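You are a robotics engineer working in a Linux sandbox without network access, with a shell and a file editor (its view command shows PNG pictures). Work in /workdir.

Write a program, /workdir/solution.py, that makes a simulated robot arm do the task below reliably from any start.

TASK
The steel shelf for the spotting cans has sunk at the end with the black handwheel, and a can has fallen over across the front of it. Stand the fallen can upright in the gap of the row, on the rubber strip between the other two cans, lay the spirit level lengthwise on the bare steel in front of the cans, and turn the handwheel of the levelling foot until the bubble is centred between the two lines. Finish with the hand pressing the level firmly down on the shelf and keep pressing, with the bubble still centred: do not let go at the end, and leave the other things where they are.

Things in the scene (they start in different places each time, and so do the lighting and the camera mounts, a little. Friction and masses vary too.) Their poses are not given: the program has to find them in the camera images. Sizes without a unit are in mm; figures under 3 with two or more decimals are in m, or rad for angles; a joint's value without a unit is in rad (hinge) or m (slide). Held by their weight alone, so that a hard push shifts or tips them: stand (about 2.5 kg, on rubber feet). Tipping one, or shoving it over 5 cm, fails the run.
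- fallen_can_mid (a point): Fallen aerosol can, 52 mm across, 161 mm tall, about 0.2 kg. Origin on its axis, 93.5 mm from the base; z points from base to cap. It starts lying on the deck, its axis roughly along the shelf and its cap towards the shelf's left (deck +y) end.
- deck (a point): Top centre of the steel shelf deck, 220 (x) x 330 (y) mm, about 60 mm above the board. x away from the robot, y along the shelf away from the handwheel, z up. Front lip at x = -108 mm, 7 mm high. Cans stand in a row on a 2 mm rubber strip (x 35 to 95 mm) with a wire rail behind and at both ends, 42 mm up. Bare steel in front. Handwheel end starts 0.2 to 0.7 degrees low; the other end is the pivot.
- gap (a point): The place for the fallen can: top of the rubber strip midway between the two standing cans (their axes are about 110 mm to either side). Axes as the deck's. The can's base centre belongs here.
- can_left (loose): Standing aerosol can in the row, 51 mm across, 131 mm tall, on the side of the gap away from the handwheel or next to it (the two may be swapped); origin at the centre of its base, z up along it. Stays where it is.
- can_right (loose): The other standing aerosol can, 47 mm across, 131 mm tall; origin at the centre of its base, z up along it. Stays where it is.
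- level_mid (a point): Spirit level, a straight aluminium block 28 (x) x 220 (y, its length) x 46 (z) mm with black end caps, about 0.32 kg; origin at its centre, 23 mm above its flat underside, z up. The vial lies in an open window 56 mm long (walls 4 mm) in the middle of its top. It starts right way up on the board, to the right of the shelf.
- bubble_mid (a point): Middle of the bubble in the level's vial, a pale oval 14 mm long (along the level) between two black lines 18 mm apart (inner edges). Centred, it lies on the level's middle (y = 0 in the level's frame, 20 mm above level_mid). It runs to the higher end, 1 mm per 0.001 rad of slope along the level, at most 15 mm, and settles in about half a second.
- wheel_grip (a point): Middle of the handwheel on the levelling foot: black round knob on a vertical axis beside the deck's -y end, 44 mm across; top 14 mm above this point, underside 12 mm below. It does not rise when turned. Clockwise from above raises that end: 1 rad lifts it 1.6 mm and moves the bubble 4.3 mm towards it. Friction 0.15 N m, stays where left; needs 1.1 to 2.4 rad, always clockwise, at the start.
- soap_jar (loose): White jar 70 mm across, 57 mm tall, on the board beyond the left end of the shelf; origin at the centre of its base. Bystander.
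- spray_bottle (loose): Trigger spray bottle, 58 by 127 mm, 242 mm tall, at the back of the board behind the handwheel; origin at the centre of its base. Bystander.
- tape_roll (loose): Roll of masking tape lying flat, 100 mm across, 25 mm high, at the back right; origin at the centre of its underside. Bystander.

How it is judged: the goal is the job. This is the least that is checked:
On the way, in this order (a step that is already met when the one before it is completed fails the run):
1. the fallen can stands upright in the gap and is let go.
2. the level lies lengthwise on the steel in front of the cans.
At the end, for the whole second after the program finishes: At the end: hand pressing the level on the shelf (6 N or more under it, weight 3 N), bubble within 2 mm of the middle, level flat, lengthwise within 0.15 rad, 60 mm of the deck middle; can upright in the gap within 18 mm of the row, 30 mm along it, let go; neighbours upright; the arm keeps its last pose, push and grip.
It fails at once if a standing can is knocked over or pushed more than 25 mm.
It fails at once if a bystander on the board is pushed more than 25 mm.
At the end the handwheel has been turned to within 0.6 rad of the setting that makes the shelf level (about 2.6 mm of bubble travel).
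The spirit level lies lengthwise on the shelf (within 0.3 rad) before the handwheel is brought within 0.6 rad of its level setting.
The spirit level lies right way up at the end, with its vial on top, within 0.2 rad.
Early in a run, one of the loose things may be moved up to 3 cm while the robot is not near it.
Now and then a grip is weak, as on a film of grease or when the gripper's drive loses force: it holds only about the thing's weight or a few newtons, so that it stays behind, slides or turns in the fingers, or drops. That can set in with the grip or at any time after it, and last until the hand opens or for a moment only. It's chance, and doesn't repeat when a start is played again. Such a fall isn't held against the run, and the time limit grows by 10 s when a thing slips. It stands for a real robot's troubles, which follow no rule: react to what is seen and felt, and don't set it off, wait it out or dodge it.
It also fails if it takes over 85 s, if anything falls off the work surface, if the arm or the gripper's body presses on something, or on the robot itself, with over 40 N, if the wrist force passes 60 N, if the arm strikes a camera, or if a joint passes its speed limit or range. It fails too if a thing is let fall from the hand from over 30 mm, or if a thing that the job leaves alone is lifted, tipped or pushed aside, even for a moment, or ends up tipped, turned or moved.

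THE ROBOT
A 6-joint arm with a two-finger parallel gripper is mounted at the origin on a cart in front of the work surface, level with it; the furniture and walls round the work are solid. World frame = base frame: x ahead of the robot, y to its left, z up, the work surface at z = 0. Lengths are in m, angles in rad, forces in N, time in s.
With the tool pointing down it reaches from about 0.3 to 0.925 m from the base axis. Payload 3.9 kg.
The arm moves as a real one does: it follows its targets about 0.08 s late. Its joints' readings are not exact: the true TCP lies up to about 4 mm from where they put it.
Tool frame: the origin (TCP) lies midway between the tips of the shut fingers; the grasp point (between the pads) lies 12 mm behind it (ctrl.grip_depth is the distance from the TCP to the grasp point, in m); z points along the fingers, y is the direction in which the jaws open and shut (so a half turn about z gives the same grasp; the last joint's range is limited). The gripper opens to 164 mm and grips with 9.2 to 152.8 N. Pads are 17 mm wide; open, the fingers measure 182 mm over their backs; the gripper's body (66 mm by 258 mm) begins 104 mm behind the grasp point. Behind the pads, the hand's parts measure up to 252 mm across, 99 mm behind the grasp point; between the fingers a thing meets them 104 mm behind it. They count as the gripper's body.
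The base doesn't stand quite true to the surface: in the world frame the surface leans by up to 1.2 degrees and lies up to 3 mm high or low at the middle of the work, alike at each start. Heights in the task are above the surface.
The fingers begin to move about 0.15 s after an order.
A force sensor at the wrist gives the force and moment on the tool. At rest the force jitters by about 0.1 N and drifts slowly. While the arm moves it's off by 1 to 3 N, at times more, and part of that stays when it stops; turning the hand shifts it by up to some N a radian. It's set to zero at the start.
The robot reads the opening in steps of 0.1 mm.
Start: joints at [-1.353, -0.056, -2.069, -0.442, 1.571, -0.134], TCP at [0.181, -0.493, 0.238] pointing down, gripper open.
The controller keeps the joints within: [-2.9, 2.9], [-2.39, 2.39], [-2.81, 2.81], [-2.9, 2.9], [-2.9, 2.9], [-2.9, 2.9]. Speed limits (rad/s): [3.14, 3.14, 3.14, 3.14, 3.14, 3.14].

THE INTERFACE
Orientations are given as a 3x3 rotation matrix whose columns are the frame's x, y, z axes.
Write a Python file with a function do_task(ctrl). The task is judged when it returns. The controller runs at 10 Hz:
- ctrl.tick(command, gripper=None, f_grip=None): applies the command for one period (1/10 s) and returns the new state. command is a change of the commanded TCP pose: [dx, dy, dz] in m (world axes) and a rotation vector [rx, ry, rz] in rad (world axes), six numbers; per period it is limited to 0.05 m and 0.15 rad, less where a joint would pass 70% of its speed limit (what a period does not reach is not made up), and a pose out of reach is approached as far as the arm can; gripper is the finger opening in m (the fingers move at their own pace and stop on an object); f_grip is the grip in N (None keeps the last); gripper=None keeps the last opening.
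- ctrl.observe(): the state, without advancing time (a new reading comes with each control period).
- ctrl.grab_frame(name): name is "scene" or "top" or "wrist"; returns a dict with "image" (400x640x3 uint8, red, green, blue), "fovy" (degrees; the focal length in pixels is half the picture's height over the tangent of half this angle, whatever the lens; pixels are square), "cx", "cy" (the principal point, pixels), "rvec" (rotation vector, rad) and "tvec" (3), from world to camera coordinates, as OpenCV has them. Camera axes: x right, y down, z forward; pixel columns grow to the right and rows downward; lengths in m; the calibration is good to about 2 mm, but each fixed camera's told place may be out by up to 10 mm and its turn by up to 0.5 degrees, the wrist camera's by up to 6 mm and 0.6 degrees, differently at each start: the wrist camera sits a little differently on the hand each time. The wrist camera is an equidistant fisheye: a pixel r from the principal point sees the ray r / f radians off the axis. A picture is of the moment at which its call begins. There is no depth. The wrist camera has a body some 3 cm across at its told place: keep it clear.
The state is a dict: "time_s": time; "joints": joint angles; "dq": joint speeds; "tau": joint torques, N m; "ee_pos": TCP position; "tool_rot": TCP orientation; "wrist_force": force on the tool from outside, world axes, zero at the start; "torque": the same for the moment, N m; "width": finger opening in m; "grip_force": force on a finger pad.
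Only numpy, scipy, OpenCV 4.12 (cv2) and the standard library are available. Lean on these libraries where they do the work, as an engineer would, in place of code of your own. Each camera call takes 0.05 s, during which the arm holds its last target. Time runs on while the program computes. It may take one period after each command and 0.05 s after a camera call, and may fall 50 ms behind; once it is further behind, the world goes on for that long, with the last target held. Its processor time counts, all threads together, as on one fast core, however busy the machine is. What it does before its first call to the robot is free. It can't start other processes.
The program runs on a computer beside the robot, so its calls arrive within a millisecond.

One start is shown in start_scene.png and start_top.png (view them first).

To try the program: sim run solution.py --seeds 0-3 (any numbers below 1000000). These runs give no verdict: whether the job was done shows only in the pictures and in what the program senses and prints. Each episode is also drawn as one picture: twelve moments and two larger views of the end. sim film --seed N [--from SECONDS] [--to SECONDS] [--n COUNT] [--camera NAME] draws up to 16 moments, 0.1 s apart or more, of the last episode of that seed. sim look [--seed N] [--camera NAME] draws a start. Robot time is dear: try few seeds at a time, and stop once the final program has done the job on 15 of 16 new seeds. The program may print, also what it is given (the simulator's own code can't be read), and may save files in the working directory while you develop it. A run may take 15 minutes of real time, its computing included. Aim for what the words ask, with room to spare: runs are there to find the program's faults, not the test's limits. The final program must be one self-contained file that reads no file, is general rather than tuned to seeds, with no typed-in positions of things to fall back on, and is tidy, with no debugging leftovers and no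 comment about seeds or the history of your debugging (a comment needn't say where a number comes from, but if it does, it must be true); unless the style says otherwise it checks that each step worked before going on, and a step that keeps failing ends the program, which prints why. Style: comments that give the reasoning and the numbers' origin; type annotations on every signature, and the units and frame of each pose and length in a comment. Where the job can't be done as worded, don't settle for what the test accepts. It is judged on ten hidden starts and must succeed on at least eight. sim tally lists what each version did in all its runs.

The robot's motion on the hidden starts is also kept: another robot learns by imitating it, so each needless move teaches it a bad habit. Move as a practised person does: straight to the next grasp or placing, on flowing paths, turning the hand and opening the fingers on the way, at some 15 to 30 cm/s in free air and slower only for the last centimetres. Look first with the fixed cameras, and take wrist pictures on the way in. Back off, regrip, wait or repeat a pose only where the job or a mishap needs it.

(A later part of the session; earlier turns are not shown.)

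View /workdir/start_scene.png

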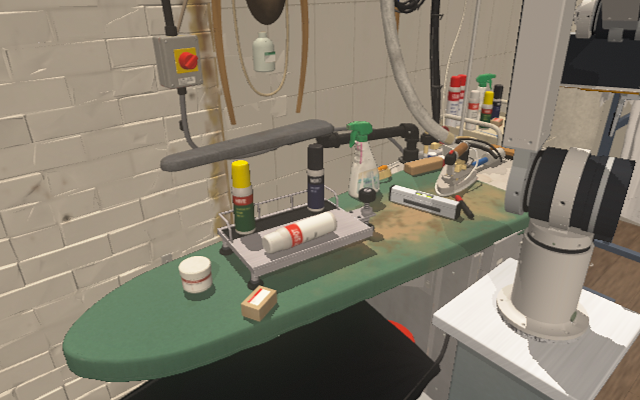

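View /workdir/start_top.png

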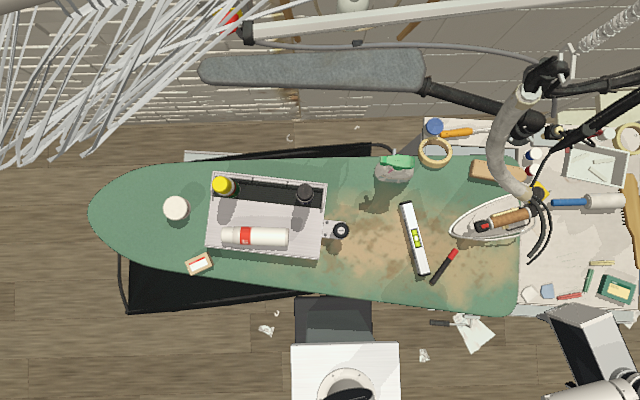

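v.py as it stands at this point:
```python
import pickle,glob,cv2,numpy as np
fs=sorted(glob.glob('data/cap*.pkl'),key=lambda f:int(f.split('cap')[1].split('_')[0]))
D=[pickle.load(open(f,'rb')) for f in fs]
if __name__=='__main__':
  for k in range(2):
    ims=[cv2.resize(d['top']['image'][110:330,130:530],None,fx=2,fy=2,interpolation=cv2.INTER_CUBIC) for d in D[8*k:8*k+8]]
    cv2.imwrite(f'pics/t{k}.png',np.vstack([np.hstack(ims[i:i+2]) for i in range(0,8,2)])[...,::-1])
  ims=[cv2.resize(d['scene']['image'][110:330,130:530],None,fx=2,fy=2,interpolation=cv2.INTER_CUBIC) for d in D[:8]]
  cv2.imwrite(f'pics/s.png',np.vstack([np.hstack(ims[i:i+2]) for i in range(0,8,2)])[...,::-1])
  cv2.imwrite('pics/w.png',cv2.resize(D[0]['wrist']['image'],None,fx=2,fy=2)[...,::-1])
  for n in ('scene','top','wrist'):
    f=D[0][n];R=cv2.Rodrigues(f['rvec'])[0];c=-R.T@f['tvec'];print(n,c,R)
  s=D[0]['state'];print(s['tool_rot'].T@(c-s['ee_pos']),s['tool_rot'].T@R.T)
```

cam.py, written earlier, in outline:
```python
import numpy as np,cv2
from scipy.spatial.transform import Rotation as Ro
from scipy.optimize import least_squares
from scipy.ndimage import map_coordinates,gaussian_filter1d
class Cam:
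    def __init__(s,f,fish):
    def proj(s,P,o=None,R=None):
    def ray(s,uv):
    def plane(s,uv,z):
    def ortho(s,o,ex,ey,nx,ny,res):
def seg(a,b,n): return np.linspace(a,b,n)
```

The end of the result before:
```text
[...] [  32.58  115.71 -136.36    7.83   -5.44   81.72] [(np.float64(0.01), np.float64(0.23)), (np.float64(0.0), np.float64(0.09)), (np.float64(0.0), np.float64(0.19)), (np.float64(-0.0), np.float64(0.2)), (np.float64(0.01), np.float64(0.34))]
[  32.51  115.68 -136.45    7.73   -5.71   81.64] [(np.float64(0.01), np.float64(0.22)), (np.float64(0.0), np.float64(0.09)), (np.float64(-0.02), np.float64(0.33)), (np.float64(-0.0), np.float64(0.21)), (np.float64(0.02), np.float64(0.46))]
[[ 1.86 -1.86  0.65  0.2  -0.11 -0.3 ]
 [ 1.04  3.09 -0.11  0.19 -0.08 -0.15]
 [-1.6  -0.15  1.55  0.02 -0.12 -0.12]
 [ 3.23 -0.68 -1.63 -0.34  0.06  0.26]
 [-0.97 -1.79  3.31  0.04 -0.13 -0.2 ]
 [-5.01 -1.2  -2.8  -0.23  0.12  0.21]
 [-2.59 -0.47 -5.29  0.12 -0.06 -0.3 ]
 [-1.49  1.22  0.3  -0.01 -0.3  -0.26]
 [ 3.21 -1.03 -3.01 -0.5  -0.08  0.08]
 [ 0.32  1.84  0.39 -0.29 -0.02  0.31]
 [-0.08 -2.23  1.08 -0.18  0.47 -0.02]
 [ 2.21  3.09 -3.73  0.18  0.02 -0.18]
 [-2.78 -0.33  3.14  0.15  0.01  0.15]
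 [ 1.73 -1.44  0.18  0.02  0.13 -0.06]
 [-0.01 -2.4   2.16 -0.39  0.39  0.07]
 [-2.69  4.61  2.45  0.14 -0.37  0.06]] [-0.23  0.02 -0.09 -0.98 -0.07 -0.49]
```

```bash
cd /workdir; cat > o.py <<'E'
from v import *
from cam import *
log,fr=pickle.load(open('data/ex.pkl','rb'));X=np.load('data/X.npy')[0]
def wc(d):
    c=Cam(d['wrist'],1);T=d['state']['tool_rot'];c.o=c.o+T@X[:3];c.R=c.R@T@Ro.from_rotvec(X[3:]).as_matrix()@T.T;return c
W=[wc(d) for d in fr]
def tri(*a):
    A=np.zeros((3,3));b=np.zeros(3)
    for c,p in a:
        d=c.ray(p);M=np.eye(3)-np.outer(d,d);A+=M;b+=M@c.o
    return np.linalg.solve(A,b).round(4)
p1=lambda x,y:(W[1],(100+x/3-.33,y/3-.33));p0=lambda x,y:(W[0],(50+(x-900)/3-.33,y/3-.33));p4=lambda x,y:(W[4],(240+x/3-.33,(y-840)/3-.33))
print('yel',tri(p1(135,85),p4(750,1197)),'blk',tri(p1(75,738),p4(128,1070)),'wheel',tri(p0(1490,676),p4(768,1404)),'FL',tri(p1(598,772),p4(17,1450)),'FR',tri(p1(690,100),p4(607,1524)))
yaw=-.145;ex=np.array([np.cos(yaw),np.sin(yaw),0]);ey=np.array([-ex[1],ex[0],0])
ims=[]
for k,z in((1,.062),(1,.088),(4,.062),(4,.088)):
    im=W[k].ortho(np.array([.535,.14,z]),-ey,-ex,900,600,.0005).copy()
    for i in range(0,900,100):cv2.line(im,(i+50,0),(i+50,600),(0,0,255),1)
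    for i in range(0,600,100):cv2.line(im,(0,i),(900,i),(0,0,255),1)
    ims.append(im)
cv2.imwrite('pics/a.png',np.vstack([np.hstack(ims[:2]),np.hstack(ims[2:])])[...,::-1])
im=np.hstack([cv2.resize(D[0][n]['image'][a:a+130,b:b+130],None,fx=6,fy=6,interpolation=cv2.INTER_CUBIC) for n,a,b in(('top',150,420),('scene',110,400))]+[cv2.resize(D[0]['wrist']['image'][110:240,40:170],None,fx=6,fy=6,interpolation=cv2.INTER_CUBIC)]);cv2.imwrite('pics/b.png',im[...,::-1])
t=Cam(D[0]['top'],0);s=Cam(D[0]['scene'],0);w=wc(D[0])
print('iron button',tri((t,(130+710/2,110+243/2)),(s,(130+622/2,110+76/2)),(w,(83,201))))
E
python3 o.py
```

View /workdir/pics/a.png

```text
yel [0.5966 0.039  0.2484] blk [0.6299 0.2429 0.2495] wheel [ 0.5014 -0.0633  0.1182] FL [0.4695 0.323  0.0742] FR [0.4246 0.0051 0.0731]
iron button [ 0.4824 -0.3769  0.1162]
```

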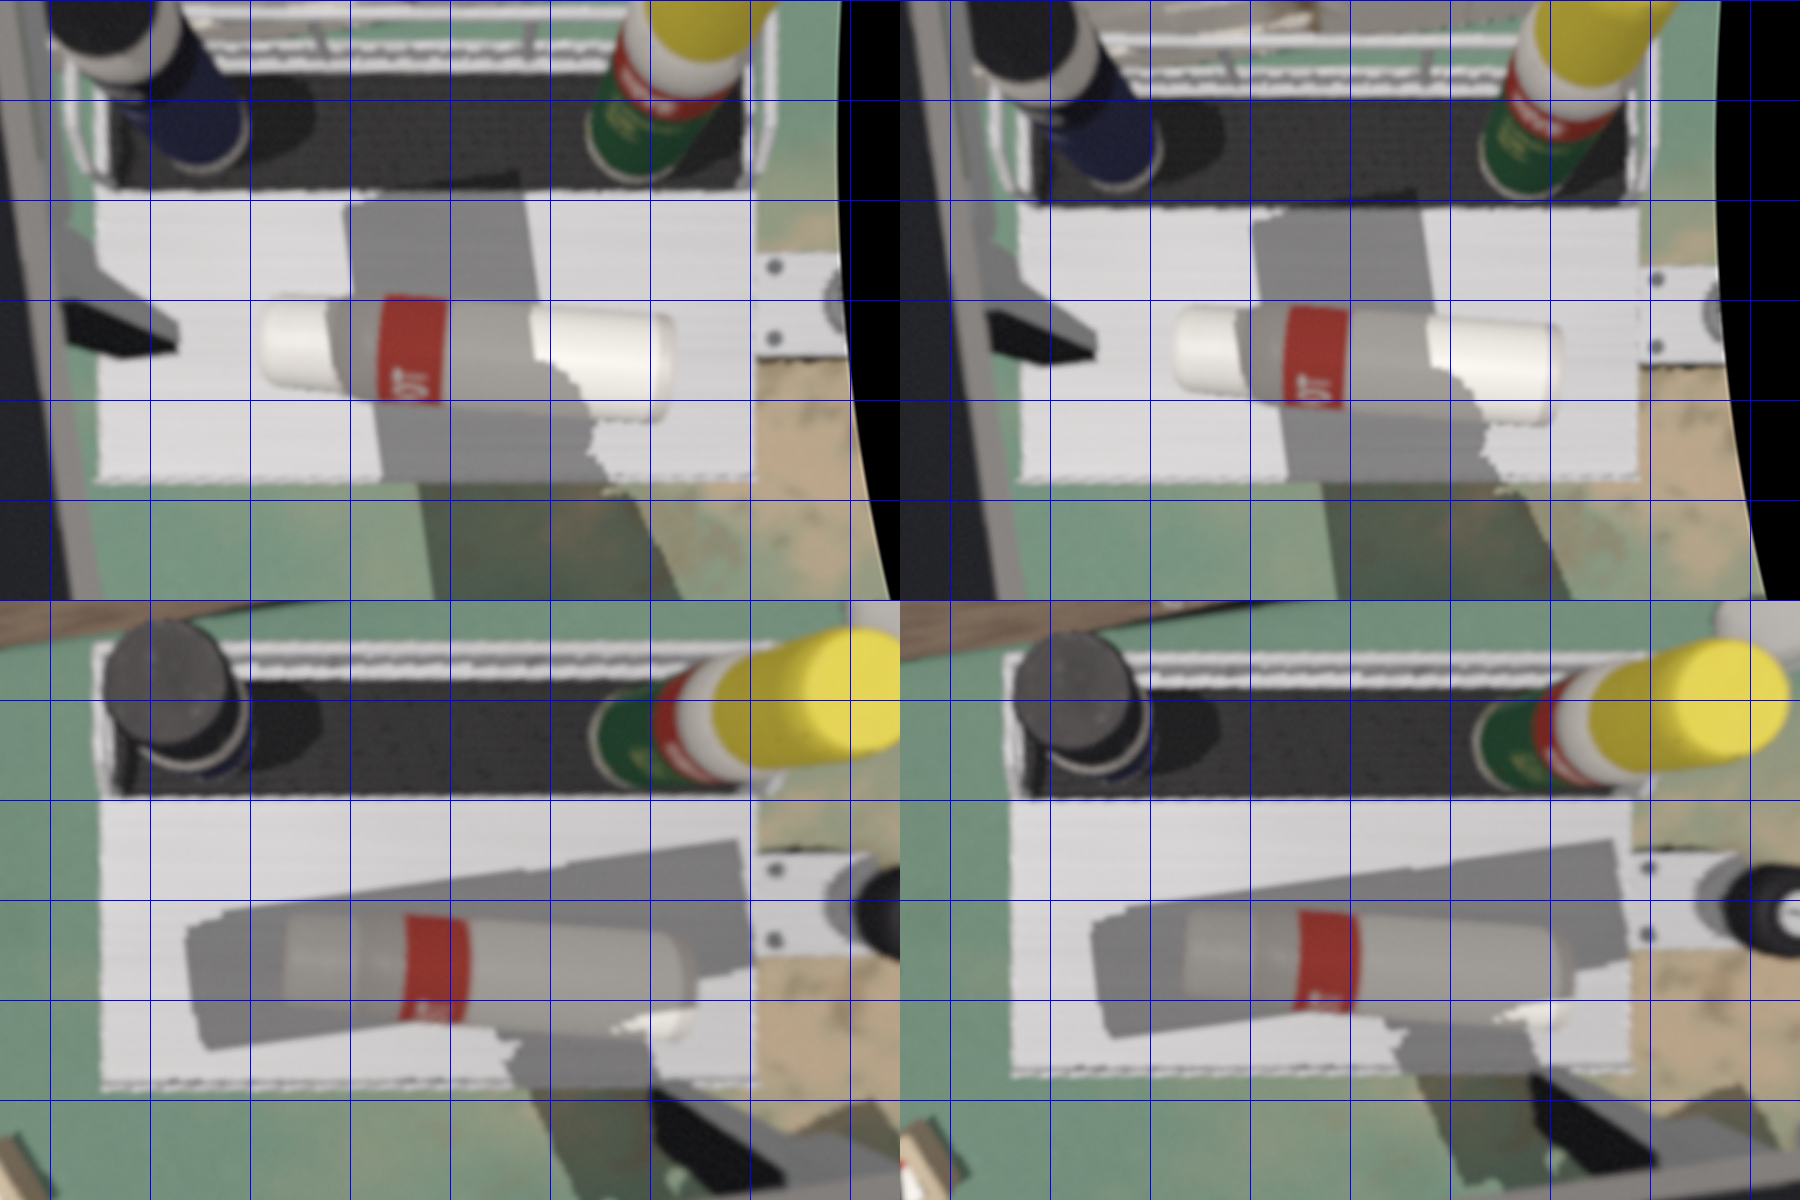

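```bash
cd /workdir; cat > o2.py <<'E'
from v import *
from cam import *
ims=[]
for d in D:
    c=Cam(d['top'],0);im=c.ortho(np.array([.53,.05,.07]),np.array([0,-1,0]),np.array([-1,0,0]),400,200,.002).astype('f4')+1
    ch=(im[...,0]-im[...,2])/im.sum(2);g=(im[...,1]*2-im[...,0]-im[...,2])/im.sum(2)
    ims.append(np.clip(np.dstack([128+ch*2000,128+g*2000,im.mean(2)]),0,255).astype('u1'))
    print(np.median(im[90:100,100:200].reshape(-1,3),0))
cv2.imwrite('pics/a.png',np.vstack([np.hstack(ims[i:i+4]) for i in range(0,16,4)])[...,0])
E
python3 o2.py
```

View /workdir/pics/a.png

```text
[223. 221. 217.]
[212. 209. 198.]
[225. 217. 218.]
[218. 214. 207.]
[216. 217. 220.]
[220. 222. 220.]
[222. 217. 218.]
[220. 218. 211.]
[166. 163. 160.]
[218. 224. 233.]
[220. 219. 214.]
[216. 211. 210.]
[232. 234. 235.]
[217. 211. 209.]
[225. 229. 220.]
[214. 217. 219.]
```

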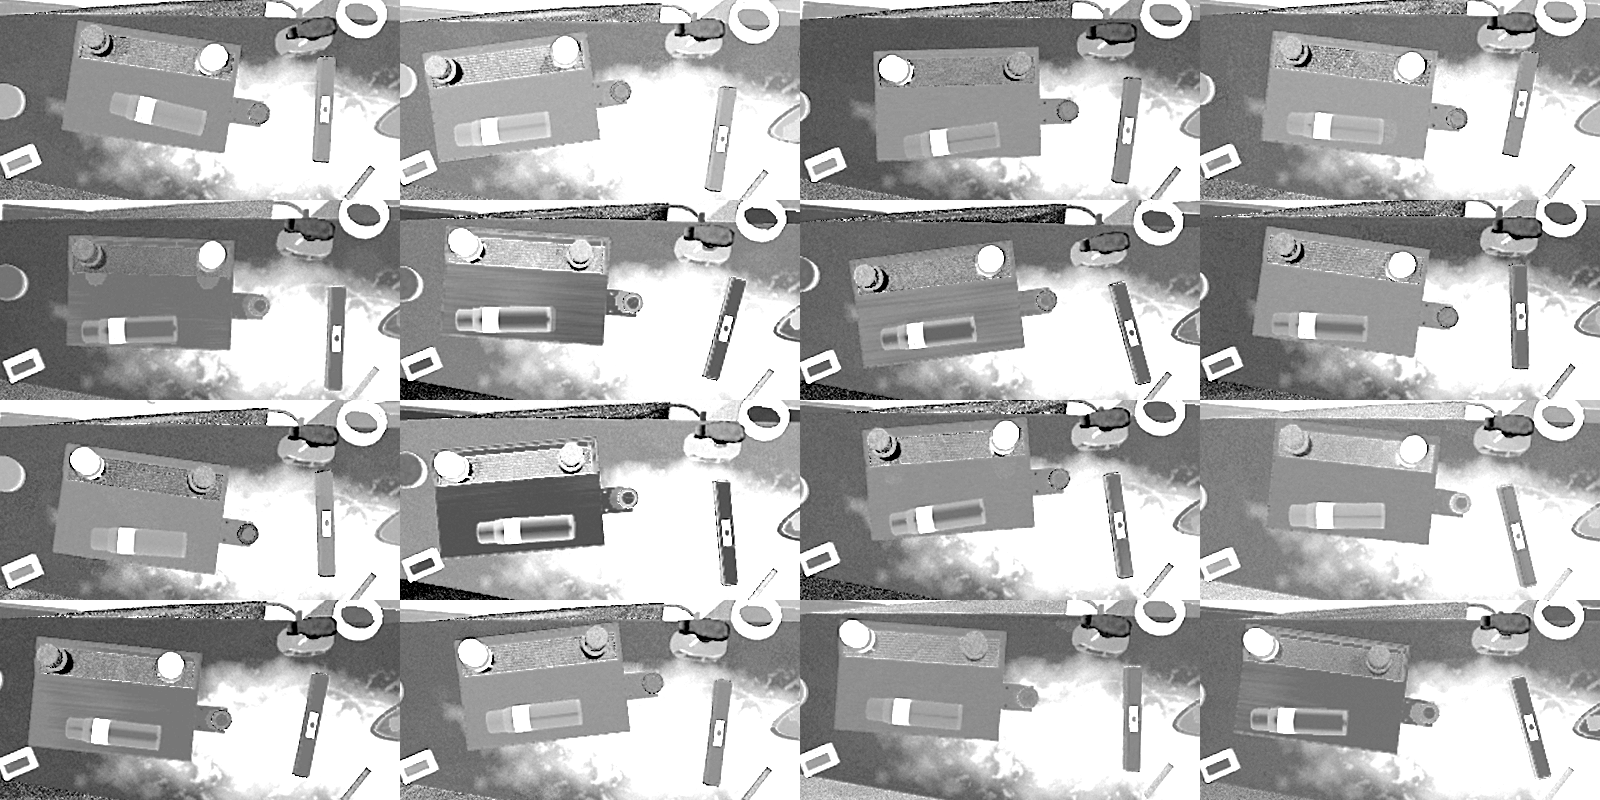

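```bash
cd /workdir; cat > p_head.py <<'E'
"""Stand the fallen can in the row, level the shelf with the handwheel, and press the level down.

Units are metres, radians, newtons and seconds throughout, unless a comment says pixels.
A pose is a 4x4 matrix; it is in the world frame unless a comment names another. Frames:
  tool   origin at the TCP, z along the fingers, y along the jaws, the wrist camera on the +x side
  deck   origin at the top centre of the steel, x away from the robot, y away from the handwheel
  can    origin at the centre of the base, z towards the cap
  level  origin at the centre of the underside, y along its length, z up

The hand's body is 258 mm wide and rides lower than the tops of the cans, so every grasp is
chosen by its clearance in a small collision model, and the hand is leant where that helps.
"""
from __future__ import annotations

from dataclasses import dataclass
from typing import Any, Callable, Sequence

import cv2
import numpy as np
from scipy.interpolate import BSpline
from scipy.ndimage import gaussian_filter1d
from scipy.optimize import least_squares
from scipy.spatial.transform import Rotation

Array = np.ndarray
cv2.setNumThreads(1)  # processor time of all threads is charged, so more threads gain nothing

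# Sizes given in the task.
DECK_HEIGHT, DECK_HALF_X, DECK_HALF_Y = 0.060, 0.110, 0.165
LIP_X, LIP_HEIGHT = -0.108, 0.007
STRIP_FRONT, STRIP_BACK, STRIP_HEIGHT, ROW_X, ROW_PITCH = 0.035, 0.095, 0.002, 0.065, 0.110
RAIL_HEIGHT = 0.042
CAN_RADIUS, CAN_MIDDLE = 0.026, 0.0935
LEVEL_HALF_WIDTH, LEVEL_HALF_LENGTH, LEVEL_HEIGHT, BUBBLE_HEIGHT = 0.014, 0.110, 0.046, 0.043
WHEEL_RADIUS, BUBBLE_PER_RAD = 0.022, 0.0043
BOTTLE_HEIGHT = 0.242
PAD_HALF_WIDTH, FINGER_THICKNESS = 0.0085, 0.009

# Sizes measured in the pictures. The task's can heights leave out the caps.
CAN_LENGTH, CAP_RADIUS, CAP_START = 0.187, 0.021, 0.135
BAND_MIDDLE, BAND_HALF_WIDTH = 0.120, 0.0145  # the fallen can's red band, from its base
WHEEL_TOP = np.array([-0.005, -0.220, 0.056])  # deck frame; only the start of a search

EX, EY, EZ = np.eye(3)


class StepFailed(Exception):
    """A step could not be done; the message says why."""


# ---------------------------------------------------------------------------- geometry

def turn(axis: Array, angle: float | Array) -> Array:
    """Rotation matrix (or a stack of them) about a unit axis."""
    return Rotation.from_rotvec(np.multiply.outer(angle, axis)).as_matrix()


def pose(position: Sequence[float] | Array = (0, 0, 0), rotation: Array = np.eye(3)) -> Array:
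    """Pose (or a stack of them) from a position and a rotation matrix in the same frame."""
    position = np.asarray(position, float)
    out = np.zeros(np.broadcast_shapes(position.shape[:-1], rotation.shape[:-2]) + (4, 4))
    out[..., :3, :3], out[..., :3, 3], out[..., 3, 3] = rotation, position, 1
    return out


def shifted(frame: Array, offset: Sequence[float] | Array) -> Array:
    """The pose moved by an offset in world axes."""
    return pose(frame[..., :3, 3] + offset, frame[..., :3, :3])


def nudged(frame: Array, change: Array) -> Array:
    """The pose changed by a shift and a rotation vector (six numbers) in its own axes."""
    return frame @ pose(change[:3], cv2.Rodrigues(change[3:6])[0])


def to_world(frame: Array, points: Sequence[float] | Array) -> Array:
    """Points given in the frame, expressed in the frame's parent."""
    return np.asarray(points) @ frame[:3, :3].T + frame[:3, 3]


def to_local(frame: Array, points: Array) -> Array:
    """Points given in the frame's parent, expressed in the frame."""
    return (points - frame[:3, 3]) @ frame[:3, :3]


def unit(vectors: Array) -> Array:
    """Vectors scaled to length one along the last axis."""
    return vectors / (np.linalg.norm(vectors, axis=-1, keepdims=True) + 1e-12)


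def heading(vector: Array) -> float:
    """Angle of a vector about the z axis."""
    return float(np.arctan2(vector[1], vector[0]))


def grid(*axes: Sequence[float] | Array) -> Array:
    """Every combination of the given values, one per row."""
    return np.stack(np.meshgrid(*axes, indexing="ij"), -1).reshape(-1, len(axes))


def pointing_down(yaw: float | Array) -> Array:
    """Tool rotation with the fingers down and the camera side (tool x) at the given heading."""
    return turn(EZ, yaw) @ np.diag([1.0, -1.0, -1.0])


def joint_angles(tools: Array) -> tuple[Array, Array]:
    """Joint angles for a stack of tool poses, and the (radius, height) of the fourth joint.

    The link lengths were fitted to the robot's own joint and TCP readings.
    """
    shoulder, upper, fore, side, link, hand = 0.2735, 0.423, 0.3556, 0.0702, 0.2226, 0.3053
    tool_x, tool_z = tools[:, :3, 0], tools[:, :3, 2]
    wrist = tools[:, :3, 3] - hand * tool_z
    reach = np.hypot(wrist[:, 0], wrist[:, 1])
    q1 = np.arctan2(wrist[:, 1], wrist[:, 0]) - np.arcsin(np.clip(side / reach, -1, 1))
    outward = np.c_[np.cos(q1), np.sin(q1), 0 * q1]
    sideways = np.cross(EZ, outward)
    axis5 = unit(np.cross(tool_z, sideways))
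    fourth = wrist - link * axis5
    radius, rise = (fourth * outward).sum(1), fourth[:, 2] - shoulder
    cosine = (radius**2 + rise**2 - upper**2 - fore**2) / (2 * upper * fore)
    q3 = -np.arccos(np.clip(cosine, -1, 1))
    q2 = np.arctan2(radius, rise) + np.arctan2(fore * np.sin(q3), upper + fore * np.cos(q3))
    q4 = np.arctan2((axis5 * outward).sum(1), axis5[:, 2]) - q2 + q3
    q5 = np.arccos(-(tool_z * sideways).sum(1))
    q6 = np.arctan2((tool_x * np.cross(tool_z, axis5)).sum(1), (tool_x * axis5).sum(1))
    return np.c_[q1, q2, q3, q4, q5, q6], np.c_[radius, fourth[:, 2]]


E
cat > p_vis.py <<'E'
# ---------------------------------------------------------------------------- pictures

@dataclass
class View:
    """One picture and the camera that took it."""

    image: Array  # float32 red, green, blue
    camera: Array  # pose of the camera
    focal: float  # pixels
    centre: Array  # principal point, pixels
    fisheye: bool
    tool: Array | None = None  # for a wrist picture, the tool's pose and the finger opening
    width: float = 0.0

    @staticmethod
    def of(frame: dict[str, Any], fisheye: bool) -> View:
        """Wrap what the controller returns for a camera."""
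        camera = np.linalg.inv(pose(frame["tvec"], cv2.Rodrigues(frame["rvec"])[0]))
        focal = frame["image"].shape[0] / 2 / np.tan(np.radians(frame["fovy"]) / 2)
        return View(frame["image"].astype(np.float32), camera, focal,
                    np.array([frame["cx"], frame["cy"]]), fisheye)

    def project(self, points: Array) -> Array:
        """Pixels of world points."""
        local = to_local(self.camera, points)
        if self.fisheye:
            off_axis = np.hypot(local[..., 0], local[..., 1]) + 1e-9
            scale = np.arctan2(off_axis, local[..., 2]) / off_axis
        else:
            scale = 1 / local[..., 2]
        return self.centre + self.focal * local[..., :2] * scale[..., None]

    def at_pixels(self, pixels: Array) -> Array:
        """Colours at an (n, m, 2) array of pixels."""
        return cv2.remap(self.image, pixels.astype(np.float32), None, cv2.INTER_LINEAR,
                         borderMode=cv2.BORDER_REPLICATE)

    def colours(self, points: Array) -> Array:
        """Colours at an (n, m, 3) array of world points."""
        return self.at_pixels(self.project(points))

    def sees(self, points: Array) -> Array:
        """Which world points are inside the picture and not hidden by the hand."""
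        pixels = self.project(points)
        size = np.array(self.image.shape[1::-1])
        seen = ((pixels > 4) & (pixels < size - 5)).all(-1)
        if self.tool is not None:
            # Follow each ray to the plane of the fingers' near sides (tool x = 8.5 mm): the
            # hand's body and the fingers' carriers hide it there from 40 mm behind the tips.
            eye, local = to_local(self.tool, self.camera[:3, 3]), to_local(self.tool, points)
            share = (eye[0] - PAD_HALF_WIDTH) / np.maximum(eye[0] - local[..., 0], 1e-6)
            hit = eye + share[..., None] * (local - eye)
            on_finger = (abs(abs(hit[..., 1]) - self.width / 2) < 0.018) & (hit[..., 2] < 0.012)
            seen &= (share > 1) | ((hit[..., 2] > -0.04) & ~on_finger)
        return seen


def patch(frame: Array, half_x: float, half_y: float, step: float) -> Array:
    """World points of a regular patch on the frame's xy plane; rows run along x."""
    xs, ys = (step * np.arange(-round(h / step), round(h / step) + 1) for h in (half_x, half_y))
    return to_world(frame, grid(xs, ys, [0.0]).reshape(len(xs), len(ys), 3))


def board_patch(height: float, step: float) -> Array:
    """World points that cover the part of the board within reach, at the given height."""
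    return patch(pose([0.53, 0.08, height]), 0.24, 0.48, step)


# Colour measures. The hand's shadow halves the brightness of whatever is under it, so most
# are ratios or differences between channels.

def brightness(rgb: Array) -> Array:
    """Mean of the three channels."""
    return (rgb[..., 0] + rgb[..., 1] + rgb[..., 2]) / 3


def log_brightness(rgb: Array) -> Array:
    """Brightness on a scale on which a shadow leaves steps the same size."""
    return np.log(brightness(rgb) + 25)


def metal(rgb: Array) -> Array:
    """High on grey and white; near zero on black and on the board's green and tan."""
    return rgb[..., 2] - 0.75 * rgb[..., 1]


def redness(rgb: Array) -> Array:
    """About 0.5 on the can's band, under 0.15 on the board's scorch marks."""
    return (rgb[..., 0] - np.maximum(rgb[..., 1], rgb[..., 2])) / (rgb[..., 0] + 20)


def yellowness(rgb: Array) -> Array:
    """Over 0.4 on the yellow cap and the vial's liquid, under 0.25 on the board."""
    return (np.minimum(rgb[..., 0], rgb[..., 1]) - rgb[..., 2]) / (rgb[..., 1] + 20)


def greenness(rgb: Array) -> Array:
    """Over 0.25 on the spray bottle's head, under 0.2 on the board."""
    return (rgb[..., 1] - np.maximum(rgb[..., 0], rgb[..., 2])) / (rgb[..., 1] + 20)


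def warmth(rgb: Array) -> Array:
    """The white can is about 0.01 warmer than the steel, in light and in shadow."""
    return (rgb[..., 0] - rgb[..., 2]) / (3 * brightness(rgb) + 10)


def blobs(mask: Array, points: Array) -> list[Array]:
    """The world points of each connected region of a mask over a patch, largest first."""
    count, labels, stats, _ = cv2.connectedComponentsWithStats(mask.astype(np.uint8))
    order = 1 + np.argsort(-stats[1:count, cv2.CC_STAT_AREA])
    return [points[labels == label] for label in order[:8]]


# ---------------------------------------------------------------------------- edge fitting

@dataclass
class Edges:
    """Points on a model's edges (model frame) and where one picture shows them (pixels)."""

    view: View
    points: Array
    pixels: Array
    normals: Array

    def misfit(self, frame: Array) -> Array:
        """Distance across each edge, in pixels, with the model at the given pose."""
        predicted = self.view.project(to_world(frame, self.points))
        return ((predicted - self.pixels) * self.normals).sum(1)


def line(start: Sequence[float], end: Sequence[float], count: int, rising: Array) -> Array:
    """A straight edge as rows of: point, direction along it, direction in which a measure rises."""
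    along = np.subtract(end, start)
    return np.c_[np.linspace(start, end, count), np.tile(np.r_[unit(along), rising], (count, 1))]


def find_edges(view: View, frame: Array, model: Array, measure: Callable[[Array], Array],
               reach: float, least: float) -> Edges:
    """Search `reach` pixels across each model edge for a rise of at least `least` per pixel."""
    points = to_world(frame, model[:, :3])
    pixels = view.project(points)
    along, rising = (view.project(points + 1e-4 * model[:, k:k + 3] @ frame[:3, :3].T) - pixels
                     for k in (3, 6))
    normals = unit(along[:, ::-1] * [1, -1])
    normals *= np.sign((normals * rising).sum(1))[:, None]
    steps = np.arange(-reach, reach + 0.1, 0.5)
    profiles = measure(view.at_pixels(pixels[:, None] + steps[:, None] * normals[:, None]))
    slopes = 2 * gaussian_filter1d(profiles, 1.5, axis=1, order=1, mode="nearest")
    peak = slopes[:, 1:-1].argmax(1) + 1
    before, top, after = (slopes[np.arange(len(peak)), peak + k] for k in (-1, 0, 1))
    between = np.clip((before - after) / (2 * (before - 2 * top + after) - 1e-9), -1, 1)
    found = pixels + (steps[peak] + 0.5 * between)[:, None] * normals
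    keep = (top > least) & view.sees(points)
    return Edges(view, model[keep, :3], found[keep], normals[keep])


def fit_pose(prior: Array, spread: Sequence[float], measure: Callable[[Array, float], list[Edges]],
             reaches: Sequence[float]) -> tuple[Array, int]:
    """Fit a model's pose to its edges; also returns how many lie within a pixel of the fit.

    `spread` is the doubt in the prior's shift and rotation (model axes); zero holds that part.
    `measure` finds the edges for a pose and a reach, once for each of the shrinking reaches.
    """
    basis = np.diag(spread)[:, np.flatnonzero(spread)]
    change, edges = np.zeros(basis.shape[1]), []

    def misfits(trial: Array) -> Array:
        frame = nudged(prior, basis @ trial)
        return np.concatenate([e.misfit(frame) for e in edges] + [0.5 * trial])

    for reach in reaches:
        edges = measure(nudged(prior, basis @ change), reach)
        change = least_squares(misfits, change, loss="soft_l1", f_scale=0.5, max_nfev=6).x
        change = least_squares(misfits, change, loss="cauchy", f_scale=0.7, max_nfev=3).x
    return nudged(prior, basis @ change), int((abs(misfits(change)[:-len(change)]) < 1).sum())


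# ---------------------------------------------------------------------------- finding things

def calibrate_wrist(view: View, tool: Array, width: float) -> Array:
    """The wrist camera's true pose in the tool frame, from the hand's own edges in its picture.

    The sizes of the black panel and the pads (tool frame) are as fitted over many pictures.
    """
    x, y, z, pad, tip = 0.0325, 0.1157, -0.1365, 0.0077, -0.0057
    panel, pads = [line([x, -0.105, z], [x, 0.105, z], 24, EZ)], []
    for side in (-1, 1):
        face = side * (width / 2 - 0.0004)
        panel.append(line([x, side * y, z - 0.004], [x, side * y, z - 0.026], 8, side * EY))
        pads += [line([pad, face, -0.008], [pad, face, -0.04], 8, EX),
                 line([-0.005, face, tip], [0.005, face, tip], 5, EZ),
                 line([-pad, face, -0.006], [-pad, face, -0.014], 4, -EX)]
    # The model is held in the camera's frame, so that the doubt is about the camera's own place.
    mount = np.linalg.inv(view.camera) @ tool

    def measure(frame: Array, reach: float) -> list[Edges]:
        model = np.vstack(panel if reach > 10 else panel + pads)
        model = np.c_[to_world(mount, model[:, :3]), model[:, 3:6] @ mount[:3, :3].T,
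                      model[:, 6:] @ mount[:3, :3].T]
        return [find_edges(view, frame, model, log_brightness, reach, 0.04)]

    fitted, matches = fit_pose(view.camera, [0.003] * 3 + [0.005] * 3, measure, (20, 5, 3))
    if matches < 40:
        raise StepFailed("the wrist camera does not see the hand where it should be")
    return np.linalg.inv(fitted @ mount) @ view.camera


def fit_deck(views: list[View], prior: Array, spread: Sequence[float],
             reaches: Sequence[float]) -> tuple[Array, int]:
    """Fit the deck's pose to its two ends, its front lip and the edges of the rubber strip."""
    def measure(frame: Array, reach: float) -> list[Edges]:
        found = []
        for view in views:
            # Where a side of the deck is in view, its top edge is steel against steel: skip it.
            eye = to_local(frame, view.camera[:3, 3])
            rim = [line([x0, side * DECK_HALF_Y, 0], [x1, side * DECK_HALF_Y, 0], 10, -side * EY)
                   for side, x0, x1 in ((1, -0.10, 0.025), (-1, -0.10, -0.04))
                   if side * eye[1] < DECK_HALF_Y + 0.01]
            if eye[0] > -DECK_HALF_X - 0.01:
                rim.append(line([-DECK_HALF_X, -0.15, LIP_HEIGHT],
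                                [-DECK_HALF_X, 0.15, LIP_HEIGHT], 14, EX))
            strip = [line([x, -y, STRIP_HEIGHT], [x, y, STRIP_HEIGHT], count, rising)
                     for x, y, count, rising in ((STRIP_FRONT, 0.15, 20, -EX),
                                                 (STRIP_BACK, 0.06, 6, EX))]
            found.append(find_edges(view, frame, np.vstack(strip), brightness, reach, 12))
            if rim:
                found.append(find_edges(view, frame, np.vstack(rim), metal, reach, 3))
        return found

    return fit_pose(prior, spread, measure, reaches)


def find_deck(top: View) -> Array:
    """The deck's pose as the top camera has it: bright steel with a dark strip behind."""
    step = 0.005
    points = board_patch(DECK_HEIGHT, step)
    rgb = top.colours(points)
    picture = (metal(rgb) > 25).astype(np.float32) - (brightness(rgb) < 85)
    cells, matches = patch(pose(), 0.15, 0.2, step), []
    for yaw in np.arange(-0.32, 0.33, 0.04):
        x, y, _ = np.moveaxis(cells @ turn(EZ, yaw), -1, 0)
        inside = abs(y) < DECK_HALF_Y
        template = (inside & (x > -DECK_HALF_X) & (x < STRIP_FRONT)).astype(np.float32)
        template -= inside & (x > STRIP_FRONT) & (x < STRIP_BACK)
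        _, score, _, (column, row) = cv2.minMaxLoc(
            cv2.matchTemplate(picture, template, cv2.TM_CCOEFF_NORMED))
        matches.append((score, yaw, row + cells.shape[0] // 2, column + cells.shape[1] // 2))
    score, yaw, row, column = max(matches)
    if score < 0.5:
        raise StepFailed("the shelf is not in the top camera's picture")
    rough = pose(points[row, column], turn(EZ, yaw))
    return fit_deck([top], rough, [0.01, 0.01, 0, 0, 0, 0.05], (4, 2))[0]


def lying_can(band: Array, direction: Array) -> Array:
    """Pose of a lying can from its band's centre and its axis; the can's x axis points up."""
    up = unit(EZ - direction[2] * direction)
    return pose(band - BAND_MIDDLE * direction, np.c_[up, np.cross(direction, up), direction])


def find_lying_can(top: View, height: float) -> Array | None:
    """Pose of the can if it lies anywhere with its axis at about the given height."""
    step = 0.002
    points = board_patch(height, step)
    angles = np.arange(-np.pi, np.pi, 0.03)
    along = np.r_[np.linspace(-0.112, -0.022, 10), np.linspace(0.022, 0.058, 4)]
    flanks = [turn(EZ, angles) @ grid(along, [-r, r], [0.0]).T for r in (0.019, 0.031)]
    best, least = None, 0.6
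    for blob in blobs(redness(top.colours(points)) > 0.3, points):
        # The band covers 52 x 29 mm; the other red things are far smaller or have no white body.
        if not 0.0009 < len(blob) * step**2 < 0.0022:
            continue
        band = blob.mean(0)
        inner, outer = (top.colours(band + flank.transpose(0, 2, 1)) for flank in flanks)
        white = (metal(inner) > 20) & (brightness(inner) > 100)
        contrast = np.where(metal(outer) > 20, (warmth(inner) - warmth(outer)) / 0.008, 1)
        scores = (white * (0.3 + 0.7 * np.clip(contrast, -1, 1))).mean(1)
        scores = gaussian_filter1d(scores, 1.5, mode="wrap")
        if scores.max() > least:
            best, least = lying_can(band, turn(EZ, angles[scores.argmax()]) @ EX), scores.max()
    return best


def fit_can(views: list[View], prior: Array, spread: Sequence[float],
            reaches: Sequence[float]) -> tuple[Array, int]:
    """Fit the white can's pose to the outline and rims of its red band and to its flanks."""
    def measure(frame: Array, reach: float) -> list[Edges]:
        found = []
        for view in views:
            eye = to_local(frame, view.camera[:3, 3])
            facing, graze = heading(eye), np.arccos(CAN_RADIUS / np.hypot(eye[0], eye[1]))
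            band, flanks = [], []
            for side in (-1, 1):
                out = turn(EZ, facing + side * graze) @ EX
                edge = CAN_RADIUS * out
                band.append(line(edge + (BAND_MIDDLE - 0.01) * EZ, edge + (BAND_MIDDLE + 0.01) * EZ,
                                 6, -out))
                flanks.append(line(edge + 0.012 * EZ, edge + 0.095 * EZ, 10, -out))
                radial = turn(EZ, facing + np.linspace(-0.9, 0.9, 9)) @ EX
                band.append(np.c_[CAN_RADIUS * radial + (BAND_MIDDLE + side * BAND_HALF_WIDTH) * EZ,
                                  np.cross(EZ, radial), np.tile(-side * EZ, (9, 1))])
            found.append(find_edges(view, frame, np.vstack(band), redness, reach, 0.05))
            if reach < 8:  # the faint flanks are only trusted once the band has put them near
                found += [find_edges(view, frame, np.vstack(flanks), warmth, reach, 0.0015),
                          find_edges(view, frame, np.vstack(flanks), metal, reach, 6)]
        return found

    return fit_pose(prior, spread, measure, reaches)


def find_neighbour(views: list[tuple[View, Array]], side: int) -> tuple[Array, float]:
    """Base centre (deck frame) of the standing can on one side of the gap, and a score to 1.

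    Each view comes with the deck's pose as that camera has it. The search is for a yellow or
    black cap that differs from what is round it.
    """
    def scores(places: Array) -> Array:
        total, weight = np.zeros(len(places)), np.full(len(places), 4.0)
        for view, deck in views:
            # The cap's outline is the hull of its top and bottom rims, as seen from the camera.
            radial = turn(EZ, np.linspace(0, 2 * np.pi, 16, endpoint=False)) @ EX
            sight = places.mean(0) + CAN_LENGTH * EZ - to_local(deck, view.camera[:3, 3])
            far = radial @ unit(sight * [1, 1, 0]) > -0.1
            radial = np.vstack([radial[far], np.repeat([unit(np.cross(EZ, sight) * k)
                                                        for k in (-1, 1)], 3, 0)])
            heights = np.r_[np.full(far.sum(), CAN_LENGTH - 0.004), [0.145, 0.158, 0.171] * 2]
            rim = places[:, None] + CAP_RADIUS * radial + heights[:, None] * EZ
            across = unit(radial - np.outer(radial @ unit(sight), unit(sight)))
            inner, outer = (view.colours(to_world(deck, rim + k * across)) for k in (-0.004, 0.003))
            cap = (yellowness(inner) > 0.35) | ((brightness(inner) < 105) & (greenness(inner) < 0.1))
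            contrast = np.linalg.norm(inner - outer, axis=-1) / 100
            seen = view.sees(to_world(deck, rim))
            total += (cap * np.minimum(contrast, 1) * seen).sum(1)
            weight += seen.sum(1)
        return total / weight

    best, score = np.array([ROW_X, side * ROW_PITCH, 0]), 0.0
    for half_x, half_y, step in ((0.032, 0.044, 0.004), (0.004, 0.004, 0.001)):
        places = patch(pose(best), half_x, half_y, step).reshape(-1, 3)
        values = scores(places)
        best, score = places[values.argmax()], float(values.max())
    return best, score


def fit_level(views: list[View], prior: Array, spread: Sequence[float],
              reaches: Sequence[float]) -> tuple[Array, int]:
    """Fit the level's pose to the long edges of its top and to its black end caps."""
    def measure(frame: Array, reach: float) -> list[Edges]:
        found = []
        for view in views:
            eye = to_local(frame, view.camera[:3, 3])
            sides, ends = [], []
            for side in (-1, 1):
                # A side that is in view meets the board at its foot instead of at its top.
                x = side * LEVEL_HALF_WIDTH
                z = 0.0 if side * eye[0] > LEVEL_HALF_WIDTH else LEVEL_HEIGHT
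                sides.append(line([x, -0.095, z], [x, 0.095, z], 16, -side * EX))
                y = side * LEVEL_BRIGHT_END
                ends.append(line([-0.009, y, LEVEL_HEIGHT], [0.009, y, LEVEL_HEIGHT], 6, -side * EY))
            found += [find_edges(view, frame, np.vstack(sides), metal, reach, 3),
                      find_edges(view, frame, np.vstack(ends), brightness, reach, 12)]
        return found

    return fit_pose(prior, spread, measure, reaches)


def find_level(top: View, base_height: float) -> Array | None:
    """Pose of the level if it stands, vial up, anywhere on a surface of the given height."""
    step = 0.002
    points = board_patch(base_height + LEVEL_HEIGHT, step)
    rgb = top.colours(points)
    liquid = ((yellowness(rgb) > 0.3) & (rgb[..., 1] > 1.04 * rgb[..., 0])).astype(np.uint8)
    liquid = cv2.morphologyEx(liquid, cv2.MORPH_CLOSE, np.ones((7, 7), np.uint8))
    angles = np.arange(-np.pi / 2, np.pi / 2, 0.02)
    along = np.r_[np.linspace(-0.098, -0.035, 8), np.linspace(0.035, 0.098, 8)]
    body = (turn(EZ, angles) @ grid(along, [-0.009, 0, 0.009], [0.0]).T).transpose(0, 2, 1)
    for blob in blobs(liquid, points):
        spreads, axes = np.linalg.eigh(np.cov(blob[:, :2].T, ddof=0))
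        # The vial is about 50 x 18 mm, and has bright metal beyond both its ends.
        if not (0.0005 < len(blob) * step**2 < 0.0014 and spreads[1] > 3 * spreads[0]):
            continue
        scores = (metal(top.colours(blob.mean(0) + body)) > 22).mean(1)
        scores *= abs(np.cos(angles - heading(axes[:, 1]))) > 0.95
        scores = gaussian_filter1d(scores, 2, mode="wrap")
        if scores.max() > 0.7:
            return pose(blob.mean(0) - LEVEL_HEIGHT * EZ,
                        turn(EZ, angles[scores.argmax()] + np.pi / 2))
    return None


def find_bottle_head(top: View) -> Array:
    """World points on the outline of the spray bottle's green head; none if it is not seen."""
    points = board_patch(BOTTLE_HEIGHT - 0.01, 0.003)
    rgb = top.colours(points)
    mask = ((greenness(rgb) > 0.22) & (rgb[..., 1] > 90)).astype(np.uint8)
    found = blobs(cv2.morphologyEx(mask, cv2.MORPH_OPEN, np.ones((3, 3), np.uint8)), points)
    if not found:
        return np.empty((0, 3))
    return found[0]


E
sed -i 's/^WHEEL_TOP = .*/&\nLEVEL_BRIGHT_END = 0.104  # from the middle of the level to where a black end cap begins/' p_head.py
cat p_head.py p_vis.py > lib.py
cat > t1.py <<'E'
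from v import D,pickle
from lib import *
import time
np.set_printoptions(precision=1,suppress=True,linewidth=200)
ims=[];out=[]
for k,d in enumerate(D):
    t=[time.time()]
    top=View.of(d['top'],False);deck=find_deck(top);t.append(time.time())
    can=find_lying_can(top,.086);can2,n=fit_can([top],can,[0,.004,.004,.05,0,0],(2,));t.append(time.time())
    lev=find_level(top,0);lev2,m=fit_level([top],lev,[.004,.004,0,0,0,.05],(3,));t.append(time.time())
    nb=[find_neighbour([(top,deck)],s) for s in(1,-1)];t.append(time.time())
    b=find_bottle_head(top);t.append(time.time())
    s=d['state'];cal=calibrate_wrist(View.of(d['wrist'],True),pose(s['ee_pos'],s['tool_rot']),s['width']);t.append(time.time())
    c=np.linalg.inv(deck)@can2
    print(k,deck[:2,3]*1e3,round(heading(deck[:,0]),2),'can',c[:2,3]*1e3,round(heading(c[:,2])-1.571,2),round(heading(can[:,2])-heading(can2[:,2]),2),n,'lev',lev2[:2,3]*1e3,round(heading(lev2[:,0]),2),m,[(a[:2]*1e3,round(b,2)) for a,b in nb],len(b),cal[:3,3]*1e3,np.diff(t)*1e3)
    out.append((deck,can2,lev2,[a for a,_ in nb],b))
    im=cv2.resize(d['top']['image'],None,fx=3,fy=3,interpolation=cv2.INTER_CUBIC)
    def dr(P,c=(255,0,255)):
        for p in top.project(np.array(P)):cv2.circle(im,tuple(int(x) for x in p*3+1.5),1,c,-1)
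    dr(to_world(deck,grid([-.11,.035,.11],[-.165,0,.165],[0])));dr(to_world(can2,grid([0],[-.026,.026],[0,.05,.12,.187])));dr(to_world(lev2,grid([-.014,.014],[-.11,0,.11],[.046])));dr(b[::3]);dr([to_world(deck,WHEEL_TOP)])
    for a,_ in nb:dr(to_world(deck,a+.183*EZ+.021*turn(EZ,np.arange(12)*.5236)@EX))
    ims.append(im[390:830,580:1380])
pickle.dump(out,open('data/coarse.pkl','wb'))
cv2.imwrite('pics/a.png',np.vstack([np.hstack(ims[i:i+2]) for i in range(8,16,2)])[...,::-1])
E
python3 t1.py
```

View /workdir/pics/a.png

```text
0 [556.6 148.1] -0.15 can [ -56.5 -115.3] -0.07 -0.02 50 lev [ 512.7 -207.3] 1.51 41 [(array([ 65., 111.]), 0.67), (array([  58., -106.]), 0.79)] 26 [  79.2    4.  -232.5] [43.2 18.6 23.7  4.4  3.7 13.9]
1 [538.1 226.7] 0.13 can [-65.1 -70.3] -0.01 -0.01 50 lev [ 452.2 -200.3] 1.42 43 [(array([ 61., 110.]), 0.71), (array([  58., -119.]), 0.79)] 30 [  78.4    8.9 -233.2] [26.6 15.8 14.3  4.4  3.4 13. ]
2 [523.4 135.6] 0.03 can [-63.2 -81.6] 0.11 -0.02 50 lev [ 469.4 -212.2] 1.44 35 [(array([ 57., 109.]), 0.78), (array([  65., -114.]), 0.62)] 24 [  75.8    5.6 -231.6] [26.6 16.  13.9  4.5  2.5 12.7]
3 [540.2 152.9] -0.12 can [-63.6 -77.3] 0.03 -0.0 50 lev [ 524.1 -199. ] 1.38 42 [(array([62., 99.]), 0.54), (array([  55., -111.]), 0.79)] 46 [  80.6    5.  -234.7] [25.5 15.5 14.3  4.3  3.4 13.9]
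4 [545.7 150.4] -0.03 can [-70.7 -58.3] 0.07 -0.01 50 lev [ 453.9 -229.9] 1.53 34 [(array([ 62., 109.]), 0.64), (array([  60., -116.]), 0.79)] 25 [  76.4    4.1 -229.8] [28.3 17.1 13.6  4.5  3.1 13.1]
5 [559.1 200.1] -0.07 can [-62.7 -59.1] 0.08 -0.02 50 lev [ 473.9 -208.1] 1.3 32 [(array([ 57., 106.]), 0.78), (array([  58., -105.]), 0.54)] 44 [  72.4    4.6 -235.9] [25.1 16.4 14.2  4.3  3.4 15.3]
6 [523.1 175.1] 0.12 can [-58.7 -70.9] -0.01 -0.03 50 lev [ 465.3 -219.6] 1.84 34 [(array([ 60., 113.]), 0.75), (array([  59., -111.]), 0.79)] 39 [  74.8    5.4 -238.4] [24.9 15.8 13.9  4.5  2.8 13.8]
7 [547.4 168.8] -0.15 can [-65.9 -64.9] 0.09 -0.01 50 lev [ 498.3 -198.2] 1.59 37 [(array([ 62., 101.]), 0.64), (array([  52., -107.]), 0.79)] 30 [  75.9    7.  -232.8] [24.6 15.9 16.3  4.4  3.5 14. ]
8 [513.1 168.6] -0.14 can [ -58.5 -100.7] 0.08 -0.03 50 lev [ 484.3 -210.1] 1.6 44 [(array([ 62., 102.]), 0.78), (array([  37., -127.]), 0.55)] 36 [  80.6    5.3 -236.1] [25.7 15.9 13.6  3.9  2.7 12.7]
9 [535.7 214.5] 0.08 can [ -67.6 -105.6] -0.01 -0.01 50 lev [ 465.8 -209.9] 1.65 40 [(array([ 56., 108.]), 0.78), (array([  58., -111.]), 0.57)] 33 [  77.7    7.5 -232.7] [25.9 15.3 14.2  4.   3.2 12.7]
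10 [573.1 152.8] 0.08 can [-69.9 -67.3] 0.07 -0.0 50 lev [ 481.  -195.2] 1.71 31 [(array([ 65., 112.]), 0.69), (array([  54., -112.]), 0.79)] 46 [  77.3    3.5 -232. ] [25.9 15.4 14.1  4.3  2.8 14.1]
11 [566.6 144.9] -0.11 can [-60.1 -72.7] 0.11 -0.0 50 lev [ 458.7 -191.7] 1.81 34 [(array([ 59., 109.]), 0.64), (array([  57., -109.]), 0.79)] 42 [  79.6    9.  -236.8] [24.9 15.2 14.1  4.3  3.9 13.2]
12 [533.  221.8] -0.1 can [ -68.7 -102.3] -0.01 -0.01 50 lev [ 481.  -179.7] 1.38 31 [(array([ 59., 107.]), 0.71), (array([  60., -110.]), 0.78)] 25 [  74.6    5.4 -230. ] [26.2 16.9 13.8  4.2  2.8 12.8]
13 [558.4 165.4] 0.11 can [-59.6 -72.6] 0.01 -0.0 50 lev [ 464.9 -193.6] 1.45 43 [(array([ 57., 111.]), 0.79), (array([  62., -106.]), 0.51)] 39 [  79.2    4.4 -232.9] [25.4 15.4 14.8  4.3  3.5 12.7]
14 [571.  211.1] -0.07 can [-68.8 -91.1] -0.02 -0.03 50 lev [ 493.  -223.9] 1.56 41 [(array([ 61., 109.]), 0.78), (array([  64., -107.]), 0.46)] 31 [  77.4    3.6 -231. ] [25.7 14.9 13.9  4.4  2.6 13.1]
15 [553.1 206.5] -0.13 can [-61.2 -60.6] 0.09 -0.02 50 lev [ 476.9 -218.5] 1.84 34 [(array([ 58., 110.]), 0.78), (array([  53., -133.]), 0.49)] 30 [  74.8   10.3 -230.7] [24.9 16.8 12.5  4.3  3.1 13.3]
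```

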